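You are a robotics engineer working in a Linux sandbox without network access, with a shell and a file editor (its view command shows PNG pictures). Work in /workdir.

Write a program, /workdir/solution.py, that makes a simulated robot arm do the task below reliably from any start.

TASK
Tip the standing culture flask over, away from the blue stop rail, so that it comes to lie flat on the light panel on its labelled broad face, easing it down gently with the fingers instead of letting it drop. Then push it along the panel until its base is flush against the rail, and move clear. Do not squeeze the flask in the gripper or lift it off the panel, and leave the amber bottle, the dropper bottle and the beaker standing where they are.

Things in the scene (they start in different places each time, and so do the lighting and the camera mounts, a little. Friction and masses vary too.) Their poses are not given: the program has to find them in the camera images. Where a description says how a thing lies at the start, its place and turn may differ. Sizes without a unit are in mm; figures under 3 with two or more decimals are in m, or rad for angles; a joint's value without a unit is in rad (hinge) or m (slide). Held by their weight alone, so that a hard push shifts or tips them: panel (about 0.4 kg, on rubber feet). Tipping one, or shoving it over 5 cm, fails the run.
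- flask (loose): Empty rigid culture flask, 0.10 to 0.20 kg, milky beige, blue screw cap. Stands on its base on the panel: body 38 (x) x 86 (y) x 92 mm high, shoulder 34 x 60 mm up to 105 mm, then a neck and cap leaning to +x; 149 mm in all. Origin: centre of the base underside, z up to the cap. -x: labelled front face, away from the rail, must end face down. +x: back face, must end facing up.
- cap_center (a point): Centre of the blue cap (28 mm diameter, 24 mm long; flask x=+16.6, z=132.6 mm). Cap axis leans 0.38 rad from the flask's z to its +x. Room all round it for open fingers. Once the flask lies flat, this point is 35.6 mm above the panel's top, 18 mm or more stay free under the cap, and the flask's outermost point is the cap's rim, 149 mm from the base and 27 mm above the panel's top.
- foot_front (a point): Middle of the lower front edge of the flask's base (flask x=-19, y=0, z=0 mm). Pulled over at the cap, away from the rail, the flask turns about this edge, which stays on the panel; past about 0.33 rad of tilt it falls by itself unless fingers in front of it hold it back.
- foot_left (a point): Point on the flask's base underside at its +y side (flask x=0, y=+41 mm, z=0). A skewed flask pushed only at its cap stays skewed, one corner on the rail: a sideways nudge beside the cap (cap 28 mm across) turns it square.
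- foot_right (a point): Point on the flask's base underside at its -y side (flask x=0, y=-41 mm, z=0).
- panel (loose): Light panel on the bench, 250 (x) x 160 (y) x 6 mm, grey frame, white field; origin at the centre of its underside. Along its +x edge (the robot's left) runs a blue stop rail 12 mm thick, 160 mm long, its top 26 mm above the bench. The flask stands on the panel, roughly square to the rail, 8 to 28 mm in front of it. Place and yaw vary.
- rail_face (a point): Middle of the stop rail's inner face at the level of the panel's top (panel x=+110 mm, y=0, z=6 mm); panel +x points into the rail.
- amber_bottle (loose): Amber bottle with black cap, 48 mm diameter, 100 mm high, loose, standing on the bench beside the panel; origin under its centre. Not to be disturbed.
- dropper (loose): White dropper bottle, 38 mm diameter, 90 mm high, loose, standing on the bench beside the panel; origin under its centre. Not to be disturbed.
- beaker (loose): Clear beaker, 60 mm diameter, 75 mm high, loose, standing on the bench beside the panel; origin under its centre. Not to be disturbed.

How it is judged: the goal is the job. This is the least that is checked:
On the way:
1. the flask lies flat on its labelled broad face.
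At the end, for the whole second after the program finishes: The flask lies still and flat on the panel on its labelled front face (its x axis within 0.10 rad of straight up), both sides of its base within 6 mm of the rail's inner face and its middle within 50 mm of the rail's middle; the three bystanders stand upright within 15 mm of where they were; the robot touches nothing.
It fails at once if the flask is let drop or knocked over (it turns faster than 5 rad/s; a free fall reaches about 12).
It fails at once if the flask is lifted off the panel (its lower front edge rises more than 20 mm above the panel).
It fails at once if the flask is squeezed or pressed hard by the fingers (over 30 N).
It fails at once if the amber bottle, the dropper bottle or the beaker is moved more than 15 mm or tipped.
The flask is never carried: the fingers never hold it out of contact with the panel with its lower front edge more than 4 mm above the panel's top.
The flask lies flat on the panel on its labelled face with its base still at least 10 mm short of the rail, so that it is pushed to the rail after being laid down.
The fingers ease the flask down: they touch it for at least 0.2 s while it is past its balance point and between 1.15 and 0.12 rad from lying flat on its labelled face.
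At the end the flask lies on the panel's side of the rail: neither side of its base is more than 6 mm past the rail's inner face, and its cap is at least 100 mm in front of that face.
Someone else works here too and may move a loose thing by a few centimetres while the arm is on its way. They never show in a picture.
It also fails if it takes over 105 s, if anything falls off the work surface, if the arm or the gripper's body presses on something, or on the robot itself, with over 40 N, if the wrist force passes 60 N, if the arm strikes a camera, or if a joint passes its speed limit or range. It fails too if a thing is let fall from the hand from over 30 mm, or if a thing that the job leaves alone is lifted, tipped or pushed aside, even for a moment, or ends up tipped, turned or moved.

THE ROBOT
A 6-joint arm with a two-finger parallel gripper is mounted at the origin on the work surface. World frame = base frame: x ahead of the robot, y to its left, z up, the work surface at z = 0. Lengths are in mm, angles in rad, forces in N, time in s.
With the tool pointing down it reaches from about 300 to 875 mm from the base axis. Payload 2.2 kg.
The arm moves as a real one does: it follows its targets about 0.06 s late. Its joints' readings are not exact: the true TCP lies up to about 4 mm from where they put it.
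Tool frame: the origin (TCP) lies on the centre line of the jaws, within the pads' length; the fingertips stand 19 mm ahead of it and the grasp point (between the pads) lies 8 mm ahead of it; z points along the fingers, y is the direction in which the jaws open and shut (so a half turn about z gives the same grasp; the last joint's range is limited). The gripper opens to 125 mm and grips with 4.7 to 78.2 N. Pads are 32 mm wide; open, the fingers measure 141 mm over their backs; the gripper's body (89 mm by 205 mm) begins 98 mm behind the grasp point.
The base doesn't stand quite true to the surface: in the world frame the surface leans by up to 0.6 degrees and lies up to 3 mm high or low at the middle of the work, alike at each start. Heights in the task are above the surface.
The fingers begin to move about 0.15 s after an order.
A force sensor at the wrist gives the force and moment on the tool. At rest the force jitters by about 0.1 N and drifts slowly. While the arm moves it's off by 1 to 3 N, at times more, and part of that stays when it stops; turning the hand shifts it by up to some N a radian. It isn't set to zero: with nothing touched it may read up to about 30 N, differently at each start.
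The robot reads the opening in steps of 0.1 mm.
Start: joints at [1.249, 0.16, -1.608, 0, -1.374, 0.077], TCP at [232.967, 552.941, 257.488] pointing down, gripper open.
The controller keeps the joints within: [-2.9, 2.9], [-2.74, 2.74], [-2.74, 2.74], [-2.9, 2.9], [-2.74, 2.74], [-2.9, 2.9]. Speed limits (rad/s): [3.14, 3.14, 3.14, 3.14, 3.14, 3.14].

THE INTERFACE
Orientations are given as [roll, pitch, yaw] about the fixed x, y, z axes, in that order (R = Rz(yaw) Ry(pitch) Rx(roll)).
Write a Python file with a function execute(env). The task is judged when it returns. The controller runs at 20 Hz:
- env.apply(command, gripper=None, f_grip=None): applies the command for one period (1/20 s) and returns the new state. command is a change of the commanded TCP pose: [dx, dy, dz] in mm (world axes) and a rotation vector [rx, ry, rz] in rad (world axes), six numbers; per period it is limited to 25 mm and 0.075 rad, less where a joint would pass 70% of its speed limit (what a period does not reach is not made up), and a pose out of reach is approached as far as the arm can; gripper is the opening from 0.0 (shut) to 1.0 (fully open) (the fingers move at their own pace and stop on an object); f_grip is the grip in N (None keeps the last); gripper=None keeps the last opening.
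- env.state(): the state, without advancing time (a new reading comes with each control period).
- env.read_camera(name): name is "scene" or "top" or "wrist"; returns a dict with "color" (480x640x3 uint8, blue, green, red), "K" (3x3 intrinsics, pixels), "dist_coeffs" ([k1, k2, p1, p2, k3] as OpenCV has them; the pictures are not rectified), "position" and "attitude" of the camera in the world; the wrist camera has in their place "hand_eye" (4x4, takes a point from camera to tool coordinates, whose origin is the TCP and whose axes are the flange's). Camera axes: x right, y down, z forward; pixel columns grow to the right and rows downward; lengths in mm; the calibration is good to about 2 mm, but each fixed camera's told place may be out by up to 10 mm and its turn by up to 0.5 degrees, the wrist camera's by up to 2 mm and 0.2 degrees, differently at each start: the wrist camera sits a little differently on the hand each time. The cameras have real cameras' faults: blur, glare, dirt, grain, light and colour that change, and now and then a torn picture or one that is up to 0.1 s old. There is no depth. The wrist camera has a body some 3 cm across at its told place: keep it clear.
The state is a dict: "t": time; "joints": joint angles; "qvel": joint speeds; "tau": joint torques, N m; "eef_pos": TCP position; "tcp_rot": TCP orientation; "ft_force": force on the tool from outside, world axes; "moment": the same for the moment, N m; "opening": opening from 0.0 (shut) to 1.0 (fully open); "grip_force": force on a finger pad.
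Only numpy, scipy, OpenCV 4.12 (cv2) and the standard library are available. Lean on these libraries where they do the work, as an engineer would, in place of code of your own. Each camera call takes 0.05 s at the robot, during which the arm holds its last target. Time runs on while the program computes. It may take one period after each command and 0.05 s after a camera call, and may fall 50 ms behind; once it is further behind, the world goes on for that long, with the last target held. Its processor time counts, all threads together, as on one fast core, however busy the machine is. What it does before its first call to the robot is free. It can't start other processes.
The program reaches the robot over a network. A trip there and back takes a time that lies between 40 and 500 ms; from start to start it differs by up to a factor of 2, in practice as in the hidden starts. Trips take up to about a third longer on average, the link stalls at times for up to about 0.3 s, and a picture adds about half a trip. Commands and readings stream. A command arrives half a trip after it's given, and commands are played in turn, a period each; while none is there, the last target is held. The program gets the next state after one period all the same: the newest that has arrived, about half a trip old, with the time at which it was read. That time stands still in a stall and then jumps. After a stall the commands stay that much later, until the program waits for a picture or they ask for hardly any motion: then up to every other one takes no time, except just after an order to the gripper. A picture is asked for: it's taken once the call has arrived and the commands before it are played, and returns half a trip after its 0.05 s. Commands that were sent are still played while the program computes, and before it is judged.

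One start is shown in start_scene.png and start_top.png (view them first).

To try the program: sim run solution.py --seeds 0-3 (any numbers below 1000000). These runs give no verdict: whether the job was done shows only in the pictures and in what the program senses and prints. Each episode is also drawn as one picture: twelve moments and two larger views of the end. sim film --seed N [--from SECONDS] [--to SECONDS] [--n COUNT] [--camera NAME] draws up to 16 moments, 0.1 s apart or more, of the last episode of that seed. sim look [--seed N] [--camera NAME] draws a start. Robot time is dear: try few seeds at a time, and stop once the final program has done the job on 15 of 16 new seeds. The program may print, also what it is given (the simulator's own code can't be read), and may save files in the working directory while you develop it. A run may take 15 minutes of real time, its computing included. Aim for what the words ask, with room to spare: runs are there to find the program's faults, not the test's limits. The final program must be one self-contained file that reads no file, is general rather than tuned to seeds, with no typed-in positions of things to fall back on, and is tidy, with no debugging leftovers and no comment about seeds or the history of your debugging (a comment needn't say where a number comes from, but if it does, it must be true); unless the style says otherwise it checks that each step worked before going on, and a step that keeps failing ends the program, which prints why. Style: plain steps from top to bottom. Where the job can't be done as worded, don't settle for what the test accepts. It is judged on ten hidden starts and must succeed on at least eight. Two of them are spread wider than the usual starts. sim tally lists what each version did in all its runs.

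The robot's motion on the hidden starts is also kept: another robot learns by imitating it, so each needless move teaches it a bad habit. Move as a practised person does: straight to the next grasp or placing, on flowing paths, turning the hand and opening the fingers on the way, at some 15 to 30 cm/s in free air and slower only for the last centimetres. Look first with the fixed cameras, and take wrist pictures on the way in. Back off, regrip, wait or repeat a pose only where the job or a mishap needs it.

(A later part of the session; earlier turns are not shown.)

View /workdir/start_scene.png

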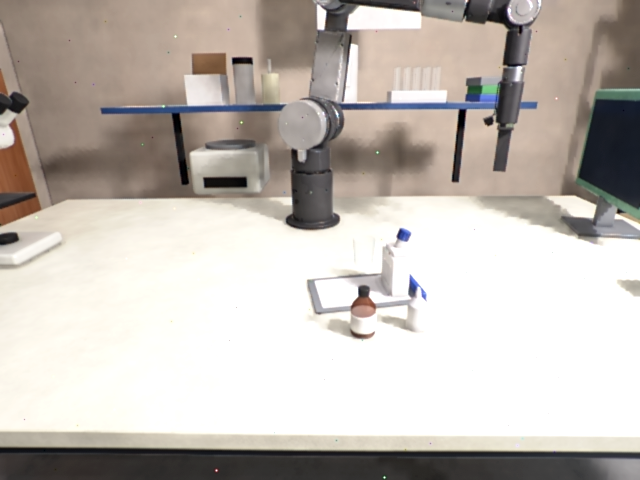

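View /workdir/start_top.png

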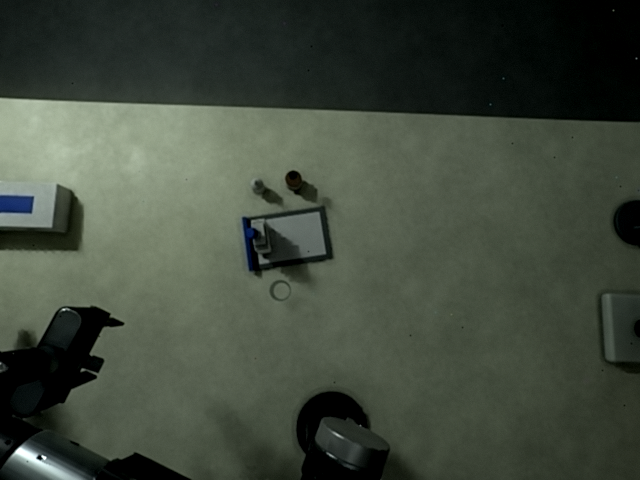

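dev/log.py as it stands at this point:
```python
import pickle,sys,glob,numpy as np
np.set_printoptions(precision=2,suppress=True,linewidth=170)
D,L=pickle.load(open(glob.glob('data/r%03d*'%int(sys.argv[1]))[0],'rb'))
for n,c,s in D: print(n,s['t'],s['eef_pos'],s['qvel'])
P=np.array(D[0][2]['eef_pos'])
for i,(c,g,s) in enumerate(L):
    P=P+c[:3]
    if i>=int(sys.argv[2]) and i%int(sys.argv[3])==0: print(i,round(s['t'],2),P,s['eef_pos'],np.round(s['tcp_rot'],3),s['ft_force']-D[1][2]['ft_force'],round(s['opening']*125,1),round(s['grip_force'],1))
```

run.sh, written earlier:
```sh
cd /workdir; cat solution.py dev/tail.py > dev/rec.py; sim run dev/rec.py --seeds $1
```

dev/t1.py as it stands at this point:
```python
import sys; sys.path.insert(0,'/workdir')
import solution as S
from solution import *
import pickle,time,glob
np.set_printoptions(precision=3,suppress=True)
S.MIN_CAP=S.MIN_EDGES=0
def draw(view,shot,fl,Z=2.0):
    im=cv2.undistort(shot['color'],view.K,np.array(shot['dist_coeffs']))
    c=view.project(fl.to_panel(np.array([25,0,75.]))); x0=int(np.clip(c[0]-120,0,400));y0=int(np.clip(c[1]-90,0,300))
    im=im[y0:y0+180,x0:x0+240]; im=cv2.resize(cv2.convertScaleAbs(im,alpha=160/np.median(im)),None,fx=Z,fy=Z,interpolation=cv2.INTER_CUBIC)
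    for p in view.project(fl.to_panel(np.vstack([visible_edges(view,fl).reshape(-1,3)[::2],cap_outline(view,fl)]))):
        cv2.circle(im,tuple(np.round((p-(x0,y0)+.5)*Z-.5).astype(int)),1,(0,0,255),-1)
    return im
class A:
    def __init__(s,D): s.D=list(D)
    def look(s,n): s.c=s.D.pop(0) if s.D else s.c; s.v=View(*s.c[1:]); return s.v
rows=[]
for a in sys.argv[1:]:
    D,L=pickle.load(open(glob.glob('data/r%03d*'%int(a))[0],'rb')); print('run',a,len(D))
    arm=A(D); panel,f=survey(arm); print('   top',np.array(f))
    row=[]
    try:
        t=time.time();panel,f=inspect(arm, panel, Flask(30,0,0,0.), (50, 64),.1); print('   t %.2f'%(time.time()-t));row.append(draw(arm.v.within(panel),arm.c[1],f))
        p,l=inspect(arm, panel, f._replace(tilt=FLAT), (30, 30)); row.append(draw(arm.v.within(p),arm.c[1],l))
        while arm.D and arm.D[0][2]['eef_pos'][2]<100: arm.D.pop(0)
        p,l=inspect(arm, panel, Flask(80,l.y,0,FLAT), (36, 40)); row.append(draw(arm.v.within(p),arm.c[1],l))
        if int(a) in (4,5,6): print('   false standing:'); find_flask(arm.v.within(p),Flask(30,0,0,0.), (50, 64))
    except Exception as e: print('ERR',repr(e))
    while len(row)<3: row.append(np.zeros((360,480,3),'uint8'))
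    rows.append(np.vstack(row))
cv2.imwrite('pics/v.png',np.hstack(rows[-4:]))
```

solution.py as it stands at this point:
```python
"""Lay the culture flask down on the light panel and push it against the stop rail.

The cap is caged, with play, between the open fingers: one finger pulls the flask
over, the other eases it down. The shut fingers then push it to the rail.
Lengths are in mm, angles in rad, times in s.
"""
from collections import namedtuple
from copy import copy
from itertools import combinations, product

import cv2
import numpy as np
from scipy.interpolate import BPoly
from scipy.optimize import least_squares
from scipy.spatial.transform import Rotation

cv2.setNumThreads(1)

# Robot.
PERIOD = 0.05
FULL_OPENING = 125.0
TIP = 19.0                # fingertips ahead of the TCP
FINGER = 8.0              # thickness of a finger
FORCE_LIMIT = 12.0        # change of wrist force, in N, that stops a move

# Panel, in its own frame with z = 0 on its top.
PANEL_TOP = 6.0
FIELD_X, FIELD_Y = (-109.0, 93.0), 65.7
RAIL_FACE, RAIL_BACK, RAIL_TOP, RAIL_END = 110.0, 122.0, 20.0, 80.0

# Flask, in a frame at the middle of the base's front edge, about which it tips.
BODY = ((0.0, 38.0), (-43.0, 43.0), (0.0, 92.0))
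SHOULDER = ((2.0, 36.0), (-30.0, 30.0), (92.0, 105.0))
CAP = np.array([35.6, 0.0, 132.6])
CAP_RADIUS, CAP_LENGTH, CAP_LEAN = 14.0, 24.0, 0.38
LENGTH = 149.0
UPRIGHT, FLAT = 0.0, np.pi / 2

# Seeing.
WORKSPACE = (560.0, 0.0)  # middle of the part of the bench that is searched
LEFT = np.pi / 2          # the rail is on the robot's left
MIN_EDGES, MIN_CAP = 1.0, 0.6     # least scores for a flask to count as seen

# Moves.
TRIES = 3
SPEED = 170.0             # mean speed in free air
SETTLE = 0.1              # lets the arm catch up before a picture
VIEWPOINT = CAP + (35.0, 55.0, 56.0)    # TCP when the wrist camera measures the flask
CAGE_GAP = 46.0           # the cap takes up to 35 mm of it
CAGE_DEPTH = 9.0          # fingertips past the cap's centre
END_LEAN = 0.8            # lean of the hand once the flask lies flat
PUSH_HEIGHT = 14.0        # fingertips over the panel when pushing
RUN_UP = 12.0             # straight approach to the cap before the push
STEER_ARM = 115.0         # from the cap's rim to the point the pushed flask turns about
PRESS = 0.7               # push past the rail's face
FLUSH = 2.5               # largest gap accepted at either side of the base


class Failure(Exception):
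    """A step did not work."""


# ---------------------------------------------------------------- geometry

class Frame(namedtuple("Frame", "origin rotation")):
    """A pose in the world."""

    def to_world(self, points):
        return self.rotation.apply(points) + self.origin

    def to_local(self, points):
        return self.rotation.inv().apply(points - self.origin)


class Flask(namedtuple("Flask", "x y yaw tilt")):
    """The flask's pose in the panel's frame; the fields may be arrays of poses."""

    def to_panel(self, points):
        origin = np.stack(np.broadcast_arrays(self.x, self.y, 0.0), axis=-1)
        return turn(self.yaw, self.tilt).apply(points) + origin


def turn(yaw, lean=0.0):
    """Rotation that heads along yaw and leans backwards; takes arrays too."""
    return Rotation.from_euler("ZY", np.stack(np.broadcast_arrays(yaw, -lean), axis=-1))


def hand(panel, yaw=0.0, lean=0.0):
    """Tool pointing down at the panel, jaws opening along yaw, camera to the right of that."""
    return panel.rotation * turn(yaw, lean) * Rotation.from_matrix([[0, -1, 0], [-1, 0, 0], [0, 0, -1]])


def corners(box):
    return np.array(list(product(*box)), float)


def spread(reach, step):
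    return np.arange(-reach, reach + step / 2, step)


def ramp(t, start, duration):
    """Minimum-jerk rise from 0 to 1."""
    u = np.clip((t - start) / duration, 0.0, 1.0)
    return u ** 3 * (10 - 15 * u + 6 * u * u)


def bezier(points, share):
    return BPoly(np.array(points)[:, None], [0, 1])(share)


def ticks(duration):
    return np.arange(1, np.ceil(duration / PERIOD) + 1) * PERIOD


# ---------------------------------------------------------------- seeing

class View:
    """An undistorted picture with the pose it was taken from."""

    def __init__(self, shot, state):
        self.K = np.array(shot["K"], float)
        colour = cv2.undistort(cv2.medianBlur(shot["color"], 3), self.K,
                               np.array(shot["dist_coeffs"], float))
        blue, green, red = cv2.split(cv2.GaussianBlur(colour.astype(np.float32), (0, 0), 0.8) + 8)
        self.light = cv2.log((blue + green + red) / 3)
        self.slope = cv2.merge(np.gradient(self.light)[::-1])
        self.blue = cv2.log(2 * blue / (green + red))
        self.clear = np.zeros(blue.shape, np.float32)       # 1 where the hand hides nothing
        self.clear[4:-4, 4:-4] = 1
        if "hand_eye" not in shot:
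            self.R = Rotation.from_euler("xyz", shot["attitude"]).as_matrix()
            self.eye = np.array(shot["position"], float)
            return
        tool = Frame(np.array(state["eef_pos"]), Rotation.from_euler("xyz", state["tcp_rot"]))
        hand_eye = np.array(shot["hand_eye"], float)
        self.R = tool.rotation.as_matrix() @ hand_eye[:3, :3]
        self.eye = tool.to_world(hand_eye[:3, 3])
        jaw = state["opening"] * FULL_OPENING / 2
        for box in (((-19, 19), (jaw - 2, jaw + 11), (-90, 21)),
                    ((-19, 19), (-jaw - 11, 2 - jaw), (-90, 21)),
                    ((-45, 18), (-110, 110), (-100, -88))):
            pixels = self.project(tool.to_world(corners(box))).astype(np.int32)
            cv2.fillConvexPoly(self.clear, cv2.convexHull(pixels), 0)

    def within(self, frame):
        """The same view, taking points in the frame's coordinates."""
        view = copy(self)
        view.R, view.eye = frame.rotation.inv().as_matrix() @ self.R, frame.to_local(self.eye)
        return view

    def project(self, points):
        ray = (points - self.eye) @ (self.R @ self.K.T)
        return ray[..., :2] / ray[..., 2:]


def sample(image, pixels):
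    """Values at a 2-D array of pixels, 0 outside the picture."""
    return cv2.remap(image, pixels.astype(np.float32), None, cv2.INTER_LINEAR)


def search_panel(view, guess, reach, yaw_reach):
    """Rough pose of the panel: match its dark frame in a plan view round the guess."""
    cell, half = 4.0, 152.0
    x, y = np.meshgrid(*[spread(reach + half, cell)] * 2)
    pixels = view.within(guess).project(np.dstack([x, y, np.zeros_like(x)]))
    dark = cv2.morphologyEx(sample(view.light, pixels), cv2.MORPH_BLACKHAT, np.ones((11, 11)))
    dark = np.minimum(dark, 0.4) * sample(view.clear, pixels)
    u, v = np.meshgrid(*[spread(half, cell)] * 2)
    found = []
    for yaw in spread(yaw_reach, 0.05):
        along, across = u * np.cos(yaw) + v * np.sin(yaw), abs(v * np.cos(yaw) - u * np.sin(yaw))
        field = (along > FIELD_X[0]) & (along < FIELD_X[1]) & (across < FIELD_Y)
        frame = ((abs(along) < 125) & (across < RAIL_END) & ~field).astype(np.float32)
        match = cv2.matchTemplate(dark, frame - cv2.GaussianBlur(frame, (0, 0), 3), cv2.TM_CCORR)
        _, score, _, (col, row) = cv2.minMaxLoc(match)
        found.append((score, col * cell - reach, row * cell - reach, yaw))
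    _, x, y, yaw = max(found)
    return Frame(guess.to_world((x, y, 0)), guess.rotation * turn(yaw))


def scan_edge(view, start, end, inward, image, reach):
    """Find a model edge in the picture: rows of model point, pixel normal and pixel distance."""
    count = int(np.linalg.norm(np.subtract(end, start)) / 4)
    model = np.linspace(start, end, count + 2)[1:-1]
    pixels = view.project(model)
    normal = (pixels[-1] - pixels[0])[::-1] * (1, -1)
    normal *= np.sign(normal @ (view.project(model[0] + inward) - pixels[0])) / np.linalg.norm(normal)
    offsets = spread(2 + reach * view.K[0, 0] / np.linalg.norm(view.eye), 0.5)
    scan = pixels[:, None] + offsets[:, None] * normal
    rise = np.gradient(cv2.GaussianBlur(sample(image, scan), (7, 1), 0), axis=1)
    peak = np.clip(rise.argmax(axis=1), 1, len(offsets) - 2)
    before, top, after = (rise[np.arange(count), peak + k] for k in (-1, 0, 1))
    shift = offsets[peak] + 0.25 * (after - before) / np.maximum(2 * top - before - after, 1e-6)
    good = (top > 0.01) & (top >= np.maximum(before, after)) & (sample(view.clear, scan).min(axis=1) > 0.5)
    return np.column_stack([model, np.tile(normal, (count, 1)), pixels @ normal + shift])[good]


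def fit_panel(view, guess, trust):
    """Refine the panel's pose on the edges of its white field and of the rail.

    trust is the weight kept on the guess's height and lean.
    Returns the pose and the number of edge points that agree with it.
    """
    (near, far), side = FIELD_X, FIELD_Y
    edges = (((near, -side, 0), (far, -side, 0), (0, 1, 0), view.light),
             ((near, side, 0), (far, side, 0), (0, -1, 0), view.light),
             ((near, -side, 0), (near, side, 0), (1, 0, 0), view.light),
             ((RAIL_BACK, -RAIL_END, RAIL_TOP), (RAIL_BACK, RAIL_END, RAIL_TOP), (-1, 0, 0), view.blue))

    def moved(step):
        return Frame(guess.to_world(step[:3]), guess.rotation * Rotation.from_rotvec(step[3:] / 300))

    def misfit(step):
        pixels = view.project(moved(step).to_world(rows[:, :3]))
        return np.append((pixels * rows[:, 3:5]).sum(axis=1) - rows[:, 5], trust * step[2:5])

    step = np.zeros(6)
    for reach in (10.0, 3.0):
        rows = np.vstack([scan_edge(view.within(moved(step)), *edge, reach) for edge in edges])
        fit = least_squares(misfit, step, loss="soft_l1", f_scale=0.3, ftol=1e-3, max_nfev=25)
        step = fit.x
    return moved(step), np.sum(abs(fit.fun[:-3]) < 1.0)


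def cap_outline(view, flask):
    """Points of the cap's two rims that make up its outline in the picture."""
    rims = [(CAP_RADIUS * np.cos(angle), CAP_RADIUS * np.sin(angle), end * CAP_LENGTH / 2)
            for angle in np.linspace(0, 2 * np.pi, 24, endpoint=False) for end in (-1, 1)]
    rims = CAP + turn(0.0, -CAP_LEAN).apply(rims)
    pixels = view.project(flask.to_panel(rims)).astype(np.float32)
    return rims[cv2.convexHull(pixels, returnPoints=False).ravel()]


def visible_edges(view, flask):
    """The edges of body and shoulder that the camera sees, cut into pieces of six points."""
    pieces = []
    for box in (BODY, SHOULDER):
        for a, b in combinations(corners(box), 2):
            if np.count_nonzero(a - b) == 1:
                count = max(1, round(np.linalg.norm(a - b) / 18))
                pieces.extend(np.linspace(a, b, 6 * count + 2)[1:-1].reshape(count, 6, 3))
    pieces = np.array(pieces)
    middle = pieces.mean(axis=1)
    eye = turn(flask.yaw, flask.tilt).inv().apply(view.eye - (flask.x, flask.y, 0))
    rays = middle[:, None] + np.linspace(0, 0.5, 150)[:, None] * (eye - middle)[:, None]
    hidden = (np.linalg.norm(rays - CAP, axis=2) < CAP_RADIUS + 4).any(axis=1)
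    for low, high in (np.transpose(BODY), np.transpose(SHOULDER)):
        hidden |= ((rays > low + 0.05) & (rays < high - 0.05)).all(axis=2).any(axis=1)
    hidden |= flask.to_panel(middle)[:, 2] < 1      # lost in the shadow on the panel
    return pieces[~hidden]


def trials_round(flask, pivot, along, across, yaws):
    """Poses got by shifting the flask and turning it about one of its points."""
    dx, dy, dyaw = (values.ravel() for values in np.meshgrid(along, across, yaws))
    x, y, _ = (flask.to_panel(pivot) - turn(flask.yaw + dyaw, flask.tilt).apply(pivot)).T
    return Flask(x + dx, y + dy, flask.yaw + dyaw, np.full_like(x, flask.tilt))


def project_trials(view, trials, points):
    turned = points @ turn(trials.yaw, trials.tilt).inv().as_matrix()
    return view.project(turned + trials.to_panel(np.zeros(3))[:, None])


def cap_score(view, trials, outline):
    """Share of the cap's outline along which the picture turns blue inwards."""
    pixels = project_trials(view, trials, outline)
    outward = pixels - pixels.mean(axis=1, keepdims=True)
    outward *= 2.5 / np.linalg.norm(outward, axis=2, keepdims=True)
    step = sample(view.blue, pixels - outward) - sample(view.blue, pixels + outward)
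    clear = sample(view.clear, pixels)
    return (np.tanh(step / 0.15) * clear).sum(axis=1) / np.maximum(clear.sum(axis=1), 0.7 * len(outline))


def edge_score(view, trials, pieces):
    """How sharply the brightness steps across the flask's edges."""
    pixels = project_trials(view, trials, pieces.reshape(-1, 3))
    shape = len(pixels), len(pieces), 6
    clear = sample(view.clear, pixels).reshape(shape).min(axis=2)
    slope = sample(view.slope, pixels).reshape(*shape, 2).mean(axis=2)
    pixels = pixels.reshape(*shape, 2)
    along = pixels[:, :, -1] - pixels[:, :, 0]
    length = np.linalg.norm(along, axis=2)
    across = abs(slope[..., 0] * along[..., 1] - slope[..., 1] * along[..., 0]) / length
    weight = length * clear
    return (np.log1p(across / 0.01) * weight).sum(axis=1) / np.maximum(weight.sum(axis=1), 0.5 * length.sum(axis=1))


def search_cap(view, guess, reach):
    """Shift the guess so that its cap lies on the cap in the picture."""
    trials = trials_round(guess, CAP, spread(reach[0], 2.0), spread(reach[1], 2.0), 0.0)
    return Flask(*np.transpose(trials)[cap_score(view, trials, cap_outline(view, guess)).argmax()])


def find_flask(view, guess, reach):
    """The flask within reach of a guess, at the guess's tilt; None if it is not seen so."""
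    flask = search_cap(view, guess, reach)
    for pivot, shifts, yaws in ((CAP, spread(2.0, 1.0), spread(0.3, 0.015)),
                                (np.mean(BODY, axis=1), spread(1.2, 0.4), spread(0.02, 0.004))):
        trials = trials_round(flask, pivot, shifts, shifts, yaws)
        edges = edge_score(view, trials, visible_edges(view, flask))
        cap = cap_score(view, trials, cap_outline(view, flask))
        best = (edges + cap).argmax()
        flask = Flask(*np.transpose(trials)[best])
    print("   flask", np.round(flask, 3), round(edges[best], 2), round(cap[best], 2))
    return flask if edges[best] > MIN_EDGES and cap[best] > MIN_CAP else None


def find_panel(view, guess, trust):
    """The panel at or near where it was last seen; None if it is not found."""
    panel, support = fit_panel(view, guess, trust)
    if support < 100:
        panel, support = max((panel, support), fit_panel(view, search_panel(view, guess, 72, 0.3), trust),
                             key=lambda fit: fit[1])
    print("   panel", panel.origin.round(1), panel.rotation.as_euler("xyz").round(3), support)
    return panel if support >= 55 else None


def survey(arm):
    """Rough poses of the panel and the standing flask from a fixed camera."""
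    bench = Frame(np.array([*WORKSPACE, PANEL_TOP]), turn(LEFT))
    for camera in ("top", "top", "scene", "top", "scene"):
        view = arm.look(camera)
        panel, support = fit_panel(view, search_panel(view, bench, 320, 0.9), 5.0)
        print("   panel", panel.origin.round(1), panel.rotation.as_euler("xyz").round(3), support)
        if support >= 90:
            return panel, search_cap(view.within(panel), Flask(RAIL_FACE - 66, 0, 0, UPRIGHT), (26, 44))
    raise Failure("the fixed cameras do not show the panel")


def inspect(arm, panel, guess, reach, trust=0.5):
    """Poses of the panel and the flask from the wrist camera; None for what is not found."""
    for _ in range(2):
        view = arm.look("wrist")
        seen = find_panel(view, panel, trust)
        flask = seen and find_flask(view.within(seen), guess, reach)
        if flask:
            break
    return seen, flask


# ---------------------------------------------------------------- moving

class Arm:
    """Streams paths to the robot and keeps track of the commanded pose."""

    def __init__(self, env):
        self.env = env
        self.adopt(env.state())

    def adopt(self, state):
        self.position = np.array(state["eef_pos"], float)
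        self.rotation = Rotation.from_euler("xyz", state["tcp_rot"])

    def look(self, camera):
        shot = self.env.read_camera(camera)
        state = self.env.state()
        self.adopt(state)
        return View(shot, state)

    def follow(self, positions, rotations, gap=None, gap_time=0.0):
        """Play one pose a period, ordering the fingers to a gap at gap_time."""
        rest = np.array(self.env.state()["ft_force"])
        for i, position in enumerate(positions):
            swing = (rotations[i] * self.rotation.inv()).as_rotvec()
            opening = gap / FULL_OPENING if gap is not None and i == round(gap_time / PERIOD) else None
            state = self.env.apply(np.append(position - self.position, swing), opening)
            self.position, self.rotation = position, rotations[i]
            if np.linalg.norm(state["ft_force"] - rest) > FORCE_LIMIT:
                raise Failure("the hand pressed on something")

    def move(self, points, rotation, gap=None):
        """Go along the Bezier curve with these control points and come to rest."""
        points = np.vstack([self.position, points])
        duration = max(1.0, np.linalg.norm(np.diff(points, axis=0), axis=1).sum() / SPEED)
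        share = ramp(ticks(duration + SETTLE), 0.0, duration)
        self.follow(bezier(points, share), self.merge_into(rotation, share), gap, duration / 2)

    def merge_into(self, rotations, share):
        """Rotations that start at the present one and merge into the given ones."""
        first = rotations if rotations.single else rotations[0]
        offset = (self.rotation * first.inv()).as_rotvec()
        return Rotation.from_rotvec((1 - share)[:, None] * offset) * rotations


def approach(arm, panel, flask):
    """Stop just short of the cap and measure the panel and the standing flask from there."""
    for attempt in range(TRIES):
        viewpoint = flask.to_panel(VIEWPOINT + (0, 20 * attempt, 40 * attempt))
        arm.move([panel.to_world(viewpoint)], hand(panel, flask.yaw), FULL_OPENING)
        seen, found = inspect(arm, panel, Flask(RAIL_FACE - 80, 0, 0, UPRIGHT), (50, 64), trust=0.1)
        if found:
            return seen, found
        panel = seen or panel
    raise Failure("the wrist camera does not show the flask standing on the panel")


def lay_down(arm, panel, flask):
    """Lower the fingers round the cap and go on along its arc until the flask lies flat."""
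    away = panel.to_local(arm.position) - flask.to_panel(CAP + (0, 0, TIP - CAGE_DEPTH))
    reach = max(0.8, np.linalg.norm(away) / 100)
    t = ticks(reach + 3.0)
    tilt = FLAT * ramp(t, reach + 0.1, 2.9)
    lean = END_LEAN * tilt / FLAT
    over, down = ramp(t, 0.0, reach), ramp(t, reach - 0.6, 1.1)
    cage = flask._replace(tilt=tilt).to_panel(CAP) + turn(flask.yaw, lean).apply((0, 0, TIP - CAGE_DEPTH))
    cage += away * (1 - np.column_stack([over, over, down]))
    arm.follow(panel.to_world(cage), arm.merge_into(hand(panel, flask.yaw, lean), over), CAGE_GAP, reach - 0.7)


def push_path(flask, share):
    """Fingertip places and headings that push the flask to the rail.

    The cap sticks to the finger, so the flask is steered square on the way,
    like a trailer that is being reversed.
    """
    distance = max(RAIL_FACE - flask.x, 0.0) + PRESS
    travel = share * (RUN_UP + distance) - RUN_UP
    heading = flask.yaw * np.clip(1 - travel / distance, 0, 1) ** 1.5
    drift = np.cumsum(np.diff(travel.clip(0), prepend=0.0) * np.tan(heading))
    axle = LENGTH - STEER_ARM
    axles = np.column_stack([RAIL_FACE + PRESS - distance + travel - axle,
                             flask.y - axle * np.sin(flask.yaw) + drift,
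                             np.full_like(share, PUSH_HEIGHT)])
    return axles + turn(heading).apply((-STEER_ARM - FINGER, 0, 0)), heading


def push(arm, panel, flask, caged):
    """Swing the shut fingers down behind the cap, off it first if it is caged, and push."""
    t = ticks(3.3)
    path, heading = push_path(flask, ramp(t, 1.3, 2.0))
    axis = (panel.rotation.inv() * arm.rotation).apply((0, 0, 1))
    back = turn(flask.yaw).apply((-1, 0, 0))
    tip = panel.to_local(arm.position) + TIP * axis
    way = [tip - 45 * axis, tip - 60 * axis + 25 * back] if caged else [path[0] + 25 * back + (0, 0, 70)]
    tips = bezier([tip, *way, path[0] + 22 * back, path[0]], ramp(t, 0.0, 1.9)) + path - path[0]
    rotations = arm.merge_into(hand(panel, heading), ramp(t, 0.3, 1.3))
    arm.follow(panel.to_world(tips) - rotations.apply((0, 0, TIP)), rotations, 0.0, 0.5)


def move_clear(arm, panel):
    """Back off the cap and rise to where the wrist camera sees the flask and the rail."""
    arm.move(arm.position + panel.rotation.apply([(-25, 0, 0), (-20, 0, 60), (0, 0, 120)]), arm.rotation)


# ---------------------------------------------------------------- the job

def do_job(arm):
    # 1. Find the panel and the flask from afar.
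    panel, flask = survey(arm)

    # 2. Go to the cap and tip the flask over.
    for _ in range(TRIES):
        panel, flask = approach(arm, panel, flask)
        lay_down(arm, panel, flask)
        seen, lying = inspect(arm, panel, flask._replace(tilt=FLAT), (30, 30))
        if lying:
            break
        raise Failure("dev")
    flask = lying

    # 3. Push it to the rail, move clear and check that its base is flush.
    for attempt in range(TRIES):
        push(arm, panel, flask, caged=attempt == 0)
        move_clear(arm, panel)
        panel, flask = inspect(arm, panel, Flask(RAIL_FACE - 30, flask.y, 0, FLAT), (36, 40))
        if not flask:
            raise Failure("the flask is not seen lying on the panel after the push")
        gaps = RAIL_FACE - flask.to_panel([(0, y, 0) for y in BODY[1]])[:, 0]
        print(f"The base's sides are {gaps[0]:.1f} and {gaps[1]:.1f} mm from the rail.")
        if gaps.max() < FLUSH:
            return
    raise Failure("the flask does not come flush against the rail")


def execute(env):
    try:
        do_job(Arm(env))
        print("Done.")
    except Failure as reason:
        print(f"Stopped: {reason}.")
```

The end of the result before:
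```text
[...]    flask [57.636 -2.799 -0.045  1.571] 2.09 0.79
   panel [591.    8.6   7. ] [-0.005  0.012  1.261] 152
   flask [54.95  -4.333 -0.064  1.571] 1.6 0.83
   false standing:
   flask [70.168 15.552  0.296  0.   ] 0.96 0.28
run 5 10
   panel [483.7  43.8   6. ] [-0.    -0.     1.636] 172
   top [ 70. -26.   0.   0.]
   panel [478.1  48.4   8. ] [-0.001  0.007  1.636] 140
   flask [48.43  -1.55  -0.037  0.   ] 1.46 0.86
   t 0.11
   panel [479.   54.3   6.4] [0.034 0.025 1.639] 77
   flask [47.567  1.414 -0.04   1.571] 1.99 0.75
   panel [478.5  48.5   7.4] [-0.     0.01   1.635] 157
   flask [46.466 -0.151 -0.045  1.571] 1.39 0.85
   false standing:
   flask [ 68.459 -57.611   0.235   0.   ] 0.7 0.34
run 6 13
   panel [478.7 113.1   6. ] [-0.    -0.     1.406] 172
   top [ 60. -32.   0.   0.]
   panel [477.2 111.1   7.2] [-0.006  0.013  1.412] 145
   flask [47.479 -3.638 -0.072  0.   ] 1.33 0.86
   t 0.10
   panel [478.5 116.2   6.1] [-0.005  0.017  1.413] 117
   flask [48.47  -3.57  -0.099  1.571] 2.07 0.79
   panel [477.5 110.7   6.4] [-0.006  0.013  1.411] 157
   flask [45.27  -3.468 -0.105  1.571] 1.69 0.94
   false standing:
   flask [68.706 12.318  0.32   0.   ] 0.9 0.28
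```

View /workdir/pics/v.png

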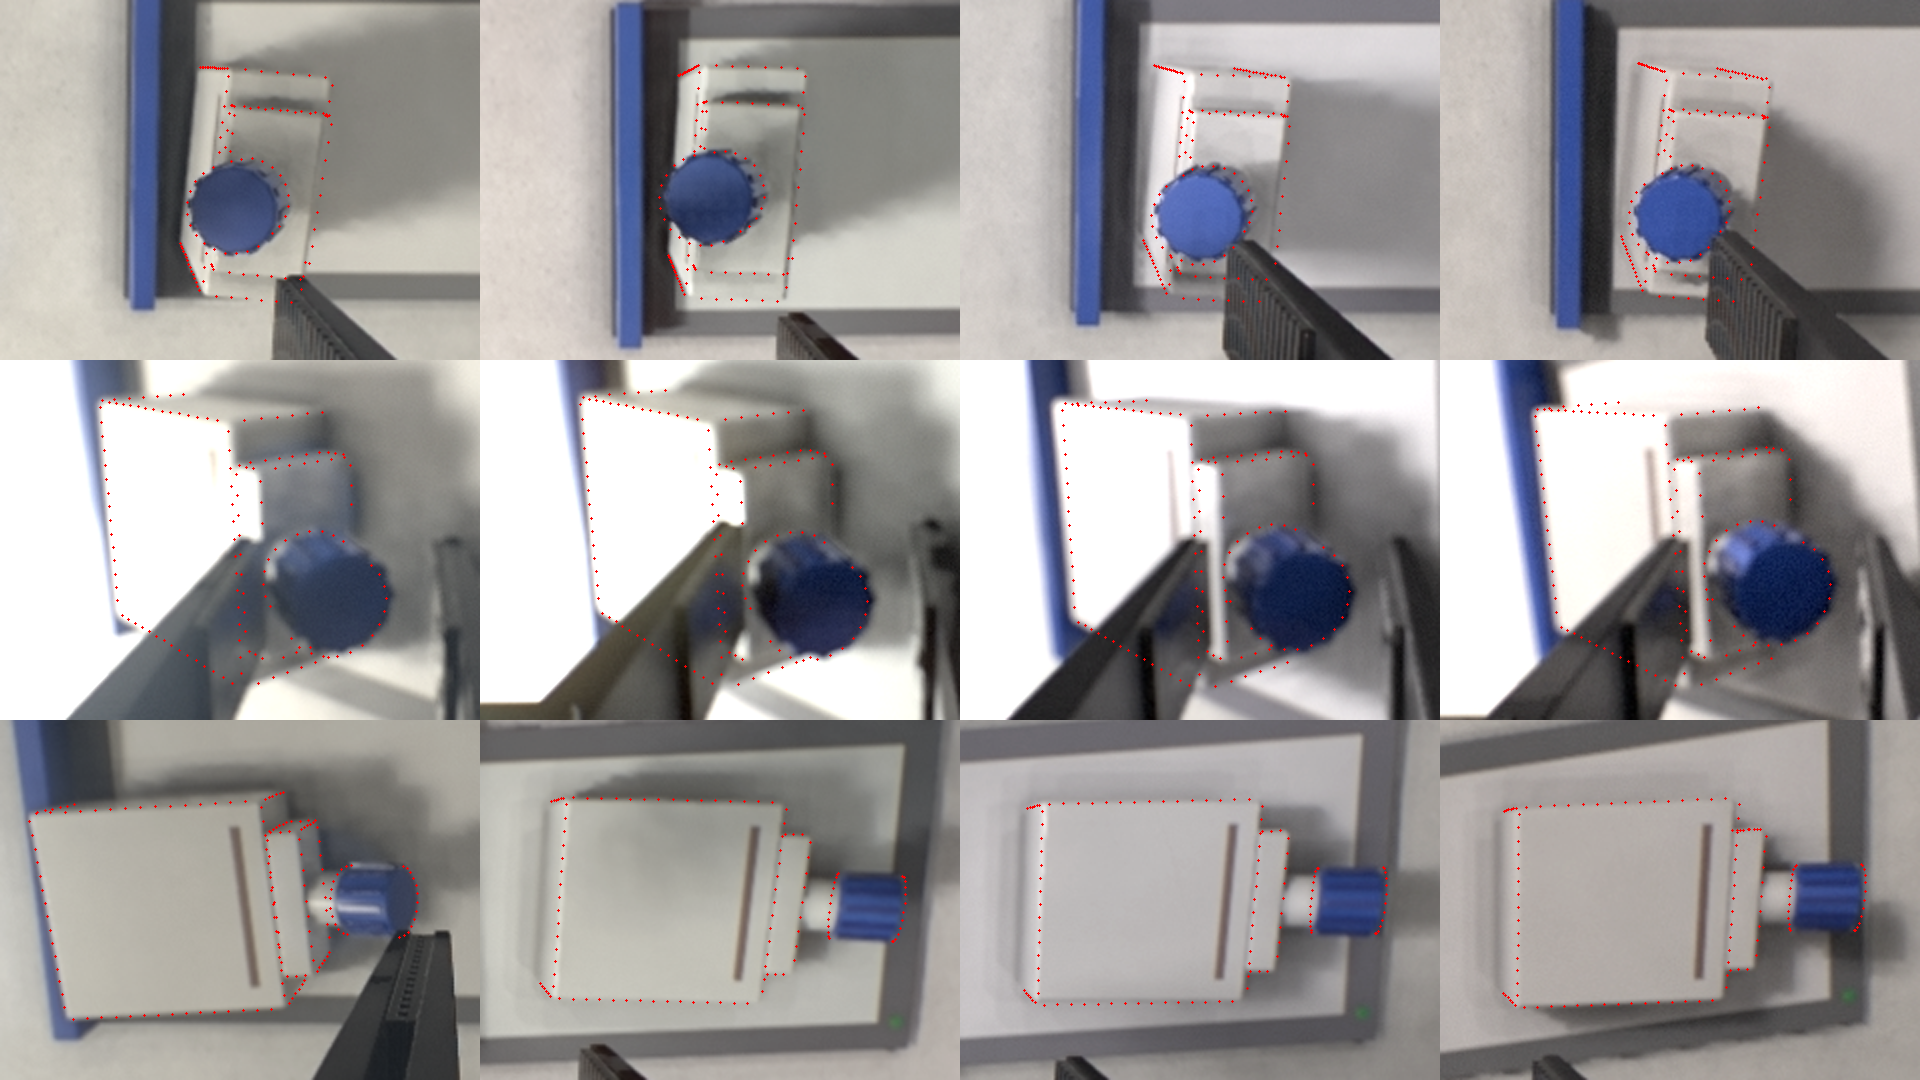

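```bash
cd /workdir; python3 - <<'E'
s=open('solution.py').read()
a=s.index('def push_path'); b=s.index('def execute')
s=s[:a]+'''def push_path(flask, share):
    """Where the hand is over the panel, and its heading, as it pushes the flask to the rail.

    Both fingers bear on the shoulder, so the flask follows the hand as that turns square.
    """
    shoulder = SHOULDER[2][1] + PAD_WIDTH / 2
    distance = max(RAIL_FACE - flask.x, 0.0) + PRESS
    travel = share * (RUN_UP + distance) - RUN_UP
    heading = flask.yaw * np.clip(1 - travel / distance, 0, 1) ** 1.5
    drift = np.cumsum(np.diff(travel.clip(0), prepend=0.0) * np.tan(heading))
    axle = np.column_stack([RAIL_FACE + PRESS - distance + travel - AXLE,
                            flask.y - AXLE * np.sin(flask.yaw) + drift, np.zeros_like(share)])
    return axle + turn(heading).apply((AXLE - shoulder, 0, 0)), heading


def push(arm, panel, flask):
    """Draw the fingers off the cap, turn them across, lower them astride the neck and push."""
    swing = (hand(panel, flask.yaw + np.pi / 2) * arm.rotation.inv()).magnitude()
    turning = max(0.8, swing / TURN_SPEED)
    t = ticks(turning + 2.0)
    path, heading = push_path(flask, ramp(t, turning + 0.1, 1.9))
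    turned = ramp(t, 0.1, turning)
    rotations = arm.merge_into(hand(panel, heading + np.pi / 2), turned)

    # The hand turns about the cap, its fingertips standing off by more than the cap's size.
    hub = panel.to_world(path + (0, 0, CAP[0]))
    start = arm.rotation.inv().apply(arm.position - hub[0]) + (0, 0, TIP)
    out = min(start[2], -STAND_OFF)
    depth = (start[2] + (out - start[2]) * ramp(t, 0.0, 0.7)
             + (CAP[0] - PUSH_HEIGHT - out) * ramp(t, turning - 0.5, 1.0))
    tcp = np.column_stack([np.outer(1 - turned, start[:2]), depth - TIP])
    arm.follow(hub + rotations.apply(tcp), rotations, PUSH_GAP, 0.7)


def move_clear(arm, panel):
    """Back off the shoulder and rise to where the wrist camera sees the flask and the rail."""
    arm.move(arm.position + panel.rotation.apply([(-15, 0, 5), (-20, 0, 60), (-25, 0, 120)]), arm.rotation)


def back_out(arm, panel):
    """Draw the hand back along its fingers and stand it upright above the flask's height."""
    out = arm.position - arm.rotation.apply((0, 0, 70))
    arm.move([out, arm.position + (0, 0, 150)], hand(panel), FULL_OPENING)


# ---------------------------------------------------------------- the job

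def do_job(arm):
    # 1. Find the panel from afar.
    panel = survey(arm)

    # 2. Measure the flask from close by, tip it over and check that it lies flat.
    for _ in range(TRIES):
        panel, standing = approach(arm, panel)
        lay_down(arm, panel, standing)
        _, flask = inspect(arm, panel, standing._replace(tilt=FLAT), (30, 30))
        if flask:
            break
        print("The flask is not seen lying between the fingers; looking from above.")
        back_out(arm, panel)
        seen, flask = inspect(arm, panel, standing._replace(tilt=FLAT), (50, 60))
        panel = seen or panel
        if flask:
            break
    else:
        raise Failure("the flask did not come to lie on the panel")

    # 3. Push it to the rail, move clear and check that its base is flush.
    for _ in range(TRIES):
        push(arm, panel, flask)
        move_clear(arm, panel)
        panel, flask = inspect(arm, panel, Flask(RAIL_FACE - 30, flask.y, 0, FLAT), (36, 40))
        if not flask:
            raise Failure("the flask is not seen lying on the panel after the push")
        gaps = RAIL_FACE - flask.to_panel([(0, y, 0) for y in BODY[1]])[:, 0]
        print(f"The base's sides are {gaps[0]:.1f} and {gaps[1]:.1f} mm from the rail.")
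        if gaps.max() < FLUSH:
            return
    raise Failure("the flask does not come flush against the rail")


'''+s[b:]
s=s.replace("FINGER = 8.0              # thickness of a finger","PAD_WIDTH = 32.0")
s=s.replace("LENGTH = 149.0\nUP","UP")
s=s.replace("PUSH_HEIGHT = 14.0 ","STAND_OFF = 27.0          # fingertips from the cap's centre while the hand turns\nPUSH_GAP = 42.0           # wider than the cap, narrower than the shoulder\nPUSH_HEIGHT = 16.0 ")
s=s.replace("RUN_UP = 12.0             # straight approach to the cap before the push","RUN_UP = 12.0             # straight approach to the shoulder before the push")
s=s.replace("STEER_ARM = 115.0         # from the cap's rim to the point the pushed flask turns about","AXLE = 20.0               # from the base to the point the pushed flask turns about")
s=s.replace("SETTLE =","TURN_SPEED = 0.76         # mean speed of turning\nSETTLE =")
s=s.replace('''"""Rough poses of the panel and the standing flask from a fixed camera."""''','''"""Rough pose of the panel from a fixed camera."""''')
s=s.replace("return panel, search_cap(view.within(panel), Flask(RAIL_FACE - 66, 0, 0, UPRIGHT), (26, 44))","return panel")
s=s.replace("def approach(arm, panel, flask):","def approach(arm, panel):")
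s=s.replace('''        viewpoint = flask.to_panel(VIEWPOINT + (0, 20 * attempt, 40 * attempt))
        arm.move([panel.to_world(viewpoint)], hand(panel, flask.yaw), FULL_OPENING)
''','''        arm.move([panel.to_world(VIEWPOINT + (-20 * attempt, 20 * attempt, 40 * attempt))],
                 hand(panel), FULL_OPENING)
''')
s=s.replace("VIEWPOINT = CAP + (35.0, 55.0, 56.0)    # TCP when the wrist camera measures the flask","VIEWPOINT = np.array([120.0, 50.0, 190.0])    # TCP, in the panel's frame, for the close look")
s=s.replace("ftol=1e-3, max_nfev=25","ftol=1e-5, max_nfev=30")
s=s.replace("The shut fingers then push it to the rail.","The fingers then go astride the neck and push the\nflask by its shoulder to the rail.")
open('solution.py','w').write(s)
s=open('dev/t1.py').read()
s=s.replace("panel,f=survey(arm); print('   top',np.array(f))","panel=survey(arm)")
s=s.replace("        while arm.D and","        st=arm.c[2]; print('   cap in tool',Frame(st['eef_pos'],Rotation.from_euler('xyz',st['tcp_rot'])).to_local(p.to_world(l.to_panel(CAP))))\n        while arm.D and")
open('dev/t1.py','w').write(s)
E
python3 dev/t1.py 1 2 3 4 5 6 | grep -v false; bash dev/run.sh 4,5
```

```text
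run 1 5
   panel [500.1  34.1   6. ] [-0.     0.     1.913] 172
   panel [501.9  17.    6.3] [-0.     0.014  1.912] 148
   flask [50.409 -3.236 -0.014  0.   ] 1.6 0.84
   t 0.17
   panel [503.5  18.9  10.7] [-0.001  0.016  1.915] 109
   flask [52.803 -3.004 -0.022  1.571] 1.9 0.86
   cap in tool [-1.634 -6.312  8.604]
   panel [497.7  20.3   4.8] [0.01  0.011 1.912] 131
   flask [107.448  -4.737  -0.053   1.571] 1.8 0.97
run 2 5
   panel [617.5 -73.4   6. ] [-0.     0.     1.269] 172
   panel [599.9 -75.8   7.3] [-0.003  0.006  1.266] 138
   flask [59.151 11.275 -0.094  0.   ] 1.86 0.66
   t 0.16
   panel [602.7 -70.7   7.9] [-0.006  0.017  1.272] 111
   flask [57.04  11.074 -0.072  1.571] 1.97 0.68
   cap in tool [-11.981  -4.798  11.541]
   panel [597.8 -72.4   3.3] [0.009 0.01  1.265] 127
   flask [105.468   7.783  -0.116   1.571] 2.0 0.89
run 3 5
   panel [617.5 -73.4   6. ] [-0.     0.     1.269] 172
   panel [600.2 -76.4   7.2] [-0.005  0.013  1.266] 142
   flask [55.512 10.419 -0.083  0.   ] 1.65 0.87
   t 0.12
   panel [603.2 -69.9   7.5] [-0.006  0.014  1.269] 120
   flask [57.912 11.419 -0.083  1.571] 1.97 0.69
   cap in tool [-0.488 -6.027 16.241]
   panel [601.2 -74.    5.6] [0.002 0.013 1.266] 133
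   flask [107.172  19.787   0.056   1.571] 2.11 0.88
run 4 8
   panel [586.    9.7   6. ] [-0.   -0.    1.25] 164
   panel [590.9   8.5   6.9] [-0.005  0.011  1.262] 144
   flask [56.036 -4.399 -0.045  0.   ] 1.59 0.87
   t 0.09
   panel [592.2  13.    8.3] [-0.007  0.02   1.266] 106
   flask [57.636 -2.799 -0.045  1.571] 2.09 0.79
   cap in tool [-2.735 -5.431 12.69 ]
   panel [591.    8.6   7. ] [-0.005  0.012  1.261] 152
   flask [54.95  -4.333 -0.064  1.571] 1.6 0.83
   flask [70.168 15.552  0.296  0.   ] 0.96 0.28
run 5 10
   panel [483.7  43.8   6. ] [-0.    -0.     1.636] 172
   panel [478.1  48.4   8. ] [-0.001  0.007  1.636] 140
   flask [48.43  -1.55  -0.037  0.   ] 1.46 0.86
   t 0.10
   panel [479.   54.3   6.4] [0.034 0.025 1.639] 77
   flask [47.567  1.414 -0.04   1.571] 1.99 0.74
   cap in tool [ 3.933 -1.785 12.472]
   panel [478.5  48.5   7.4] [-0.     0.01   1.635] 157
   flask [46.466 -0.151 -0.045  1.571] 1.39 0.86
   flask [ 68.459 -57.611   0.235   0.   ] 0.7 0.34
run 6 13
   panel [478.7 113.1   6. ] [-0.    -0.     1.406] 172
   panel [477.2 111.1   7.2] [-0.006  0.013  1.412] 145
   flask [47.479 -3.638 -0.072  0.   ] 1.33 0.86
   t 0.13
   panel [478.5 116.2   6.1] [-0.005  0.017  1.413] 118
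   flask [48.47  -3.57  -0.099  1.571] 2.07 0.79
   cap in tool [ 6.372 -0.948 13.365]
   panel [477.5 110.7   6.4] [-0.006  0.013  1.411] 157
   flask [45.27  -3.468 -0.105  1.571] 1.69 0.94
   flask [68.706 12.318  0.32   0.   ] 0.9 0.29
seed 4: ran (15.32 s, 0.24 s of it while the program computed)
  peaks (forces smoothed over 0.04 s; joint_speed as a share of its limit): {'wrist_N': 1.93, 'joint_speed': 0.29}
  printed:
       panel [586.    9.7   6. ] [-0.   -0.    1.25] 164
       panel [590.8   8.6   6.6] [-0.006  0.01   1.261] 168
       flask [62.847 -1.653 -0.2    0.   ] 1.47 0.42
       panel [590.8   8.4   6.5] [-0.005  0.01   1.261] 167
       flask [ 5.604e+01 -4.323e+00 -4.900e-02  0.000e+00] 1.82 0.61
       panel [592.   12.7   8.3] [-0.009  0.021  1.265] 106
       flask [ 5.7848e+01 -2.7390e+00 -4.5000e-02  1.5710e+00] 2.01 0.78
       panel [591.4   9.4   4.9] [-0.004  0.     1.262] 138
       flask [109.4    -2.739   0.      1.571] 2.54 0.93
    The base's sides are 0.6 and 0.6 mm from the rail.
    Done.
    saved r008_16668
seed 5: ran (14.27 s, 0.2 s of it while the program computed)
  peaks (forces smoothed over 0.04 s; joint_speed as a share of its limit): {'wrist_N': 1.91, 'joint_speed': 0.34}
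  printed:
       panel [478.7 113.1   6. ] [-0.    -0.     1.406] 172
       panel [477.5 110.5   6.2] [-0.004  0.014  1.411] 164
       flask [46.506 -3.257 -0.079  0.   ] 1.35 0.91
       panel [478.3 115.5   6.7] [-0.004  0.019  1.414] 107
       flask [49.259 -4.207 -0.091  1.571] 2.04 0.82
       panel [477.5 113.4   3.9] [-0.     0.003  1.412] 140
       flask [ 1.094e+02 -4.991e+00 -4.000e-03  1.571e+00] 2.55 0.95
    The base's sides are 0.8 and 0.4 mm from the rail.
    Done.
    saved r007_26911
seed 4 drawn, picture: /workdir/pics/film_9_4.png
seed 5 drawn, picture: /workdir/pics/film_9_5.png
2 run
```

```bash
cd /workdir; python3 dev/t1.py 7 8 | tail -22;  python3 dev/log.py 7 148 3; sim film --seed 5 --from 4.4 --to 13.4 --n 16
```

View /workdir/pics/v.png

View /workdir/pics/film_9_5.png

```text
run 7 4
   panel [478.7 113.1   6. ] [-0.    -0.     1.406] 172
   panel [477.5 110.5   6.2] [-0.004  0.014  1.411] 164
   flask [46.506 -3.257 -0.079  0.   ] 1.35 0.91
   t 0.09
   panel [478.3 115.5   6.7] [-0.004  0.019  1.414] 107
   flask [49.259 -4.207 -0.091  1.571] 2.04 0.82
   cap in tool [-1.626 -6.188 15.397]
   panel [477.5 113.4   3.9] [-0.     0.003  1.412] 140
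   flask [109.4    -4.991  -0.004   1.571] 2.55 0.95
run 8 5
   panel [586.    9.7   6. ] [-0.   -0.    1.25] 164
   panel [590.8   8.6   6.6] [-0.006  0.01   1.261] 168
   flask [62.847 -1.653 -0.2    0.   ] 1.47 0.42
   t 0.09
   panel [590.7   8.4   6.4] [-0.005  0.01   1.261] 167
   flask [34.1   10.804 -0.324  1.571] 0.55 0.1
   cap in tool [  0.149 216.25  159.288]
   panel [591.4   9.4   4.9] [-0.004  0.     1.262] 138
   flask [109.4    -2.796   0.      1.571] 2.54 0.93
top 0.2 [230.65 548.47 251.84] [-0. -0.  0. -0.  0. -0.]
wrist 2.8333 [451.05 244.4  201.57] [-0.  0.  0.  0.  0.  0.]
wrist 7.0917 [455.58  20.46  50.32] [ 0. -0. -0. -0. -0. -0.]
wrist 12.8417 [474.83  77.27 160.71] [ 0.    0.01 -0.01  0.   -0.    0.  ]
150 8.46 [459.05   9.03  79.84] [458.42   6.61  82.85] [-2.65 -0.15  0.35] [ 0.69  0.11 -0.62] 42.0 0.0
153 8.61 [459.11  13.85  81.39] [460.34  11.36  85.55] [-2.76 -0.16  0.55] [-0.09  1.16  0.29] 42.0 0.0
156 8.76 [458.37  18.19  82.36] [462.21  16.42  88.4 ] [-2.87 -0.15  0.75] [ 1.58 -0.12  0.88] 42.0 0.0
159 8.91 [457.22  21.66  82.86] [461.29  21.51  89.62] [-2.96 -0.11  0.93] [0.25 0.5  0.17] 42.0 0.0
162 9.06 [456.06  24.11  81.87] [459.83  25.72  90.29] [-3.04 -0.07  1.08] [-0.39  0.16  0.26] 42.0 0.0
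165 9.21 [455.24  25.49  75.66] [458.36  28.76  90.36] [-3.09 -0.04  1.19] [-0.79  0.51  0.17] 42.0 0.0
168 9.36 [454.93  25.84  64.37] [457.79  30.64  87.  ] [-3.12 -0.01  1.27] [-0.    1.05  1.08] 42.0 0.0
171 9.51 [454.91  25.71  51.51] [457.57  30.85  77.02] [-3.14  0.01  1.31] [-0.57  0.08  0.54] 42.0 0.0
174 9.66 [454.97  25.86  41.44] [457.05  30.23  63.  ] [3.14 0.01 1.32] [-0.31 -0.45  0.77] 42.0 0.0
177 9.81 [455.28  27.65  36.88] [456.78  29.91  50.44] [3.14 0.01 1.32] [-0.59  0.01  0.06] 42.0 0.0
180 9.96 [455.96  31.91  36.38] [456.95  30.55  43.31] [3.14 0.01 1.32] [-0.65  0.29 -0.56] 42.0 0.0
183 10.11 [457.49  38.61  36.29] [457.26  33.79  41.57] [3.14 0.01 1.32] [0.16 0.15 0.16] 42.0 0.0
186 10.26 [461.48  46.99  36.17] [457.71  39.64  41.35] [3.14 0.01 1.32] [-0.54 -0.7  -0.52] 42.0 0.0
189 10.41 [465.68  56.76  36.03] [461.62  47.56  41.64] [3.14 0.01 1.33] [-0.77 -0.12 -0.12] 42.0 0.2
192 10.56 [469.59  67.01  35.88] [466.54  56.93  41.61] [3.14 0.01 1.35] [-1.   -0.83  0.64] 42.0 0.4
195 10.71 [472.83  76.71  35.75] [470.77  67.11  41.56] [3.14 0.01 1.37] [-0.87 -0.48  0.92] 42.0 0.5
198 10.86 [475.2   84.92  35.63] [474.21  77.1   41.52] [3.14 0.01 1.39] [-0.55 -0.73  1.02] 42.0 0.7
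201 11.01 [476.69  90.91  35.54] [476.84  86.03  41.34] [3.14 0.01 1.4 ] [-0.59 -0.87  1.42] 42.0 0.6
204 11.16 [477.44  94.39  35.49] [478.61  92.99  41.22] [3.14 0.01 1.41] [-0.09 -0.66  1.38] 42.0 0.7
207 11.31 [477.67  95.67  35.47] [479.61  97.5   41.17] [3.14 0.01 1.41] [-0.56 -0.6   1.32] 42.0 0.7
210 11.46 [477.69  95.77  35.47] [479.96  99.71  41.13] [3.14 0.01 1.41] [-0.71 -0.98  1.43] 42.0 0.6
213 11.61 [477.5   94.62  35.99] [480.01 100.1   41.12] [3.14 0.01 1.41] [-0.33 -0.98  1.43] 42.0 0.6
216 11.76 [476.63  89.37  41.8 ] [480.   100.1   41.12] [3.14 0.01 1.41] [-0.46 -1.04  1.26] 42.0 0.6
219 11.91 [475.42  82.35  63.57] [479.42  98.21  43.21] [3.14 0.01 1.41] [-0.13 -0.21 -0.77] 42.0 0.0
222 12.06 [474.42  77.09 101.56] [477.12  90.36  56.36] [3.14 0.01 1.41] [-0.02  1.21 -1.83] 42.0 0.0
225 12.21 [473.81  74.14 137.37] [474.11  82.88  87.46] [-3.14  0.02  1.41] [-0.16 -0.7   0.28] 42.0 0.0
228 12.36 [473.56  72.97 154.28] [475.8   79.51 129.2 ] [3.14 0.01 1.41] [0.37 0.3  1.36] 42.0 0.0
231 12.51 [473.54  72.87 155.82] [476.6   77.95 156.96] [3.13 0.01 1.41] [-0.48 -0.17  1.68] 42.0 0.0
picture: /workdir/pics/part_0_5.png
```

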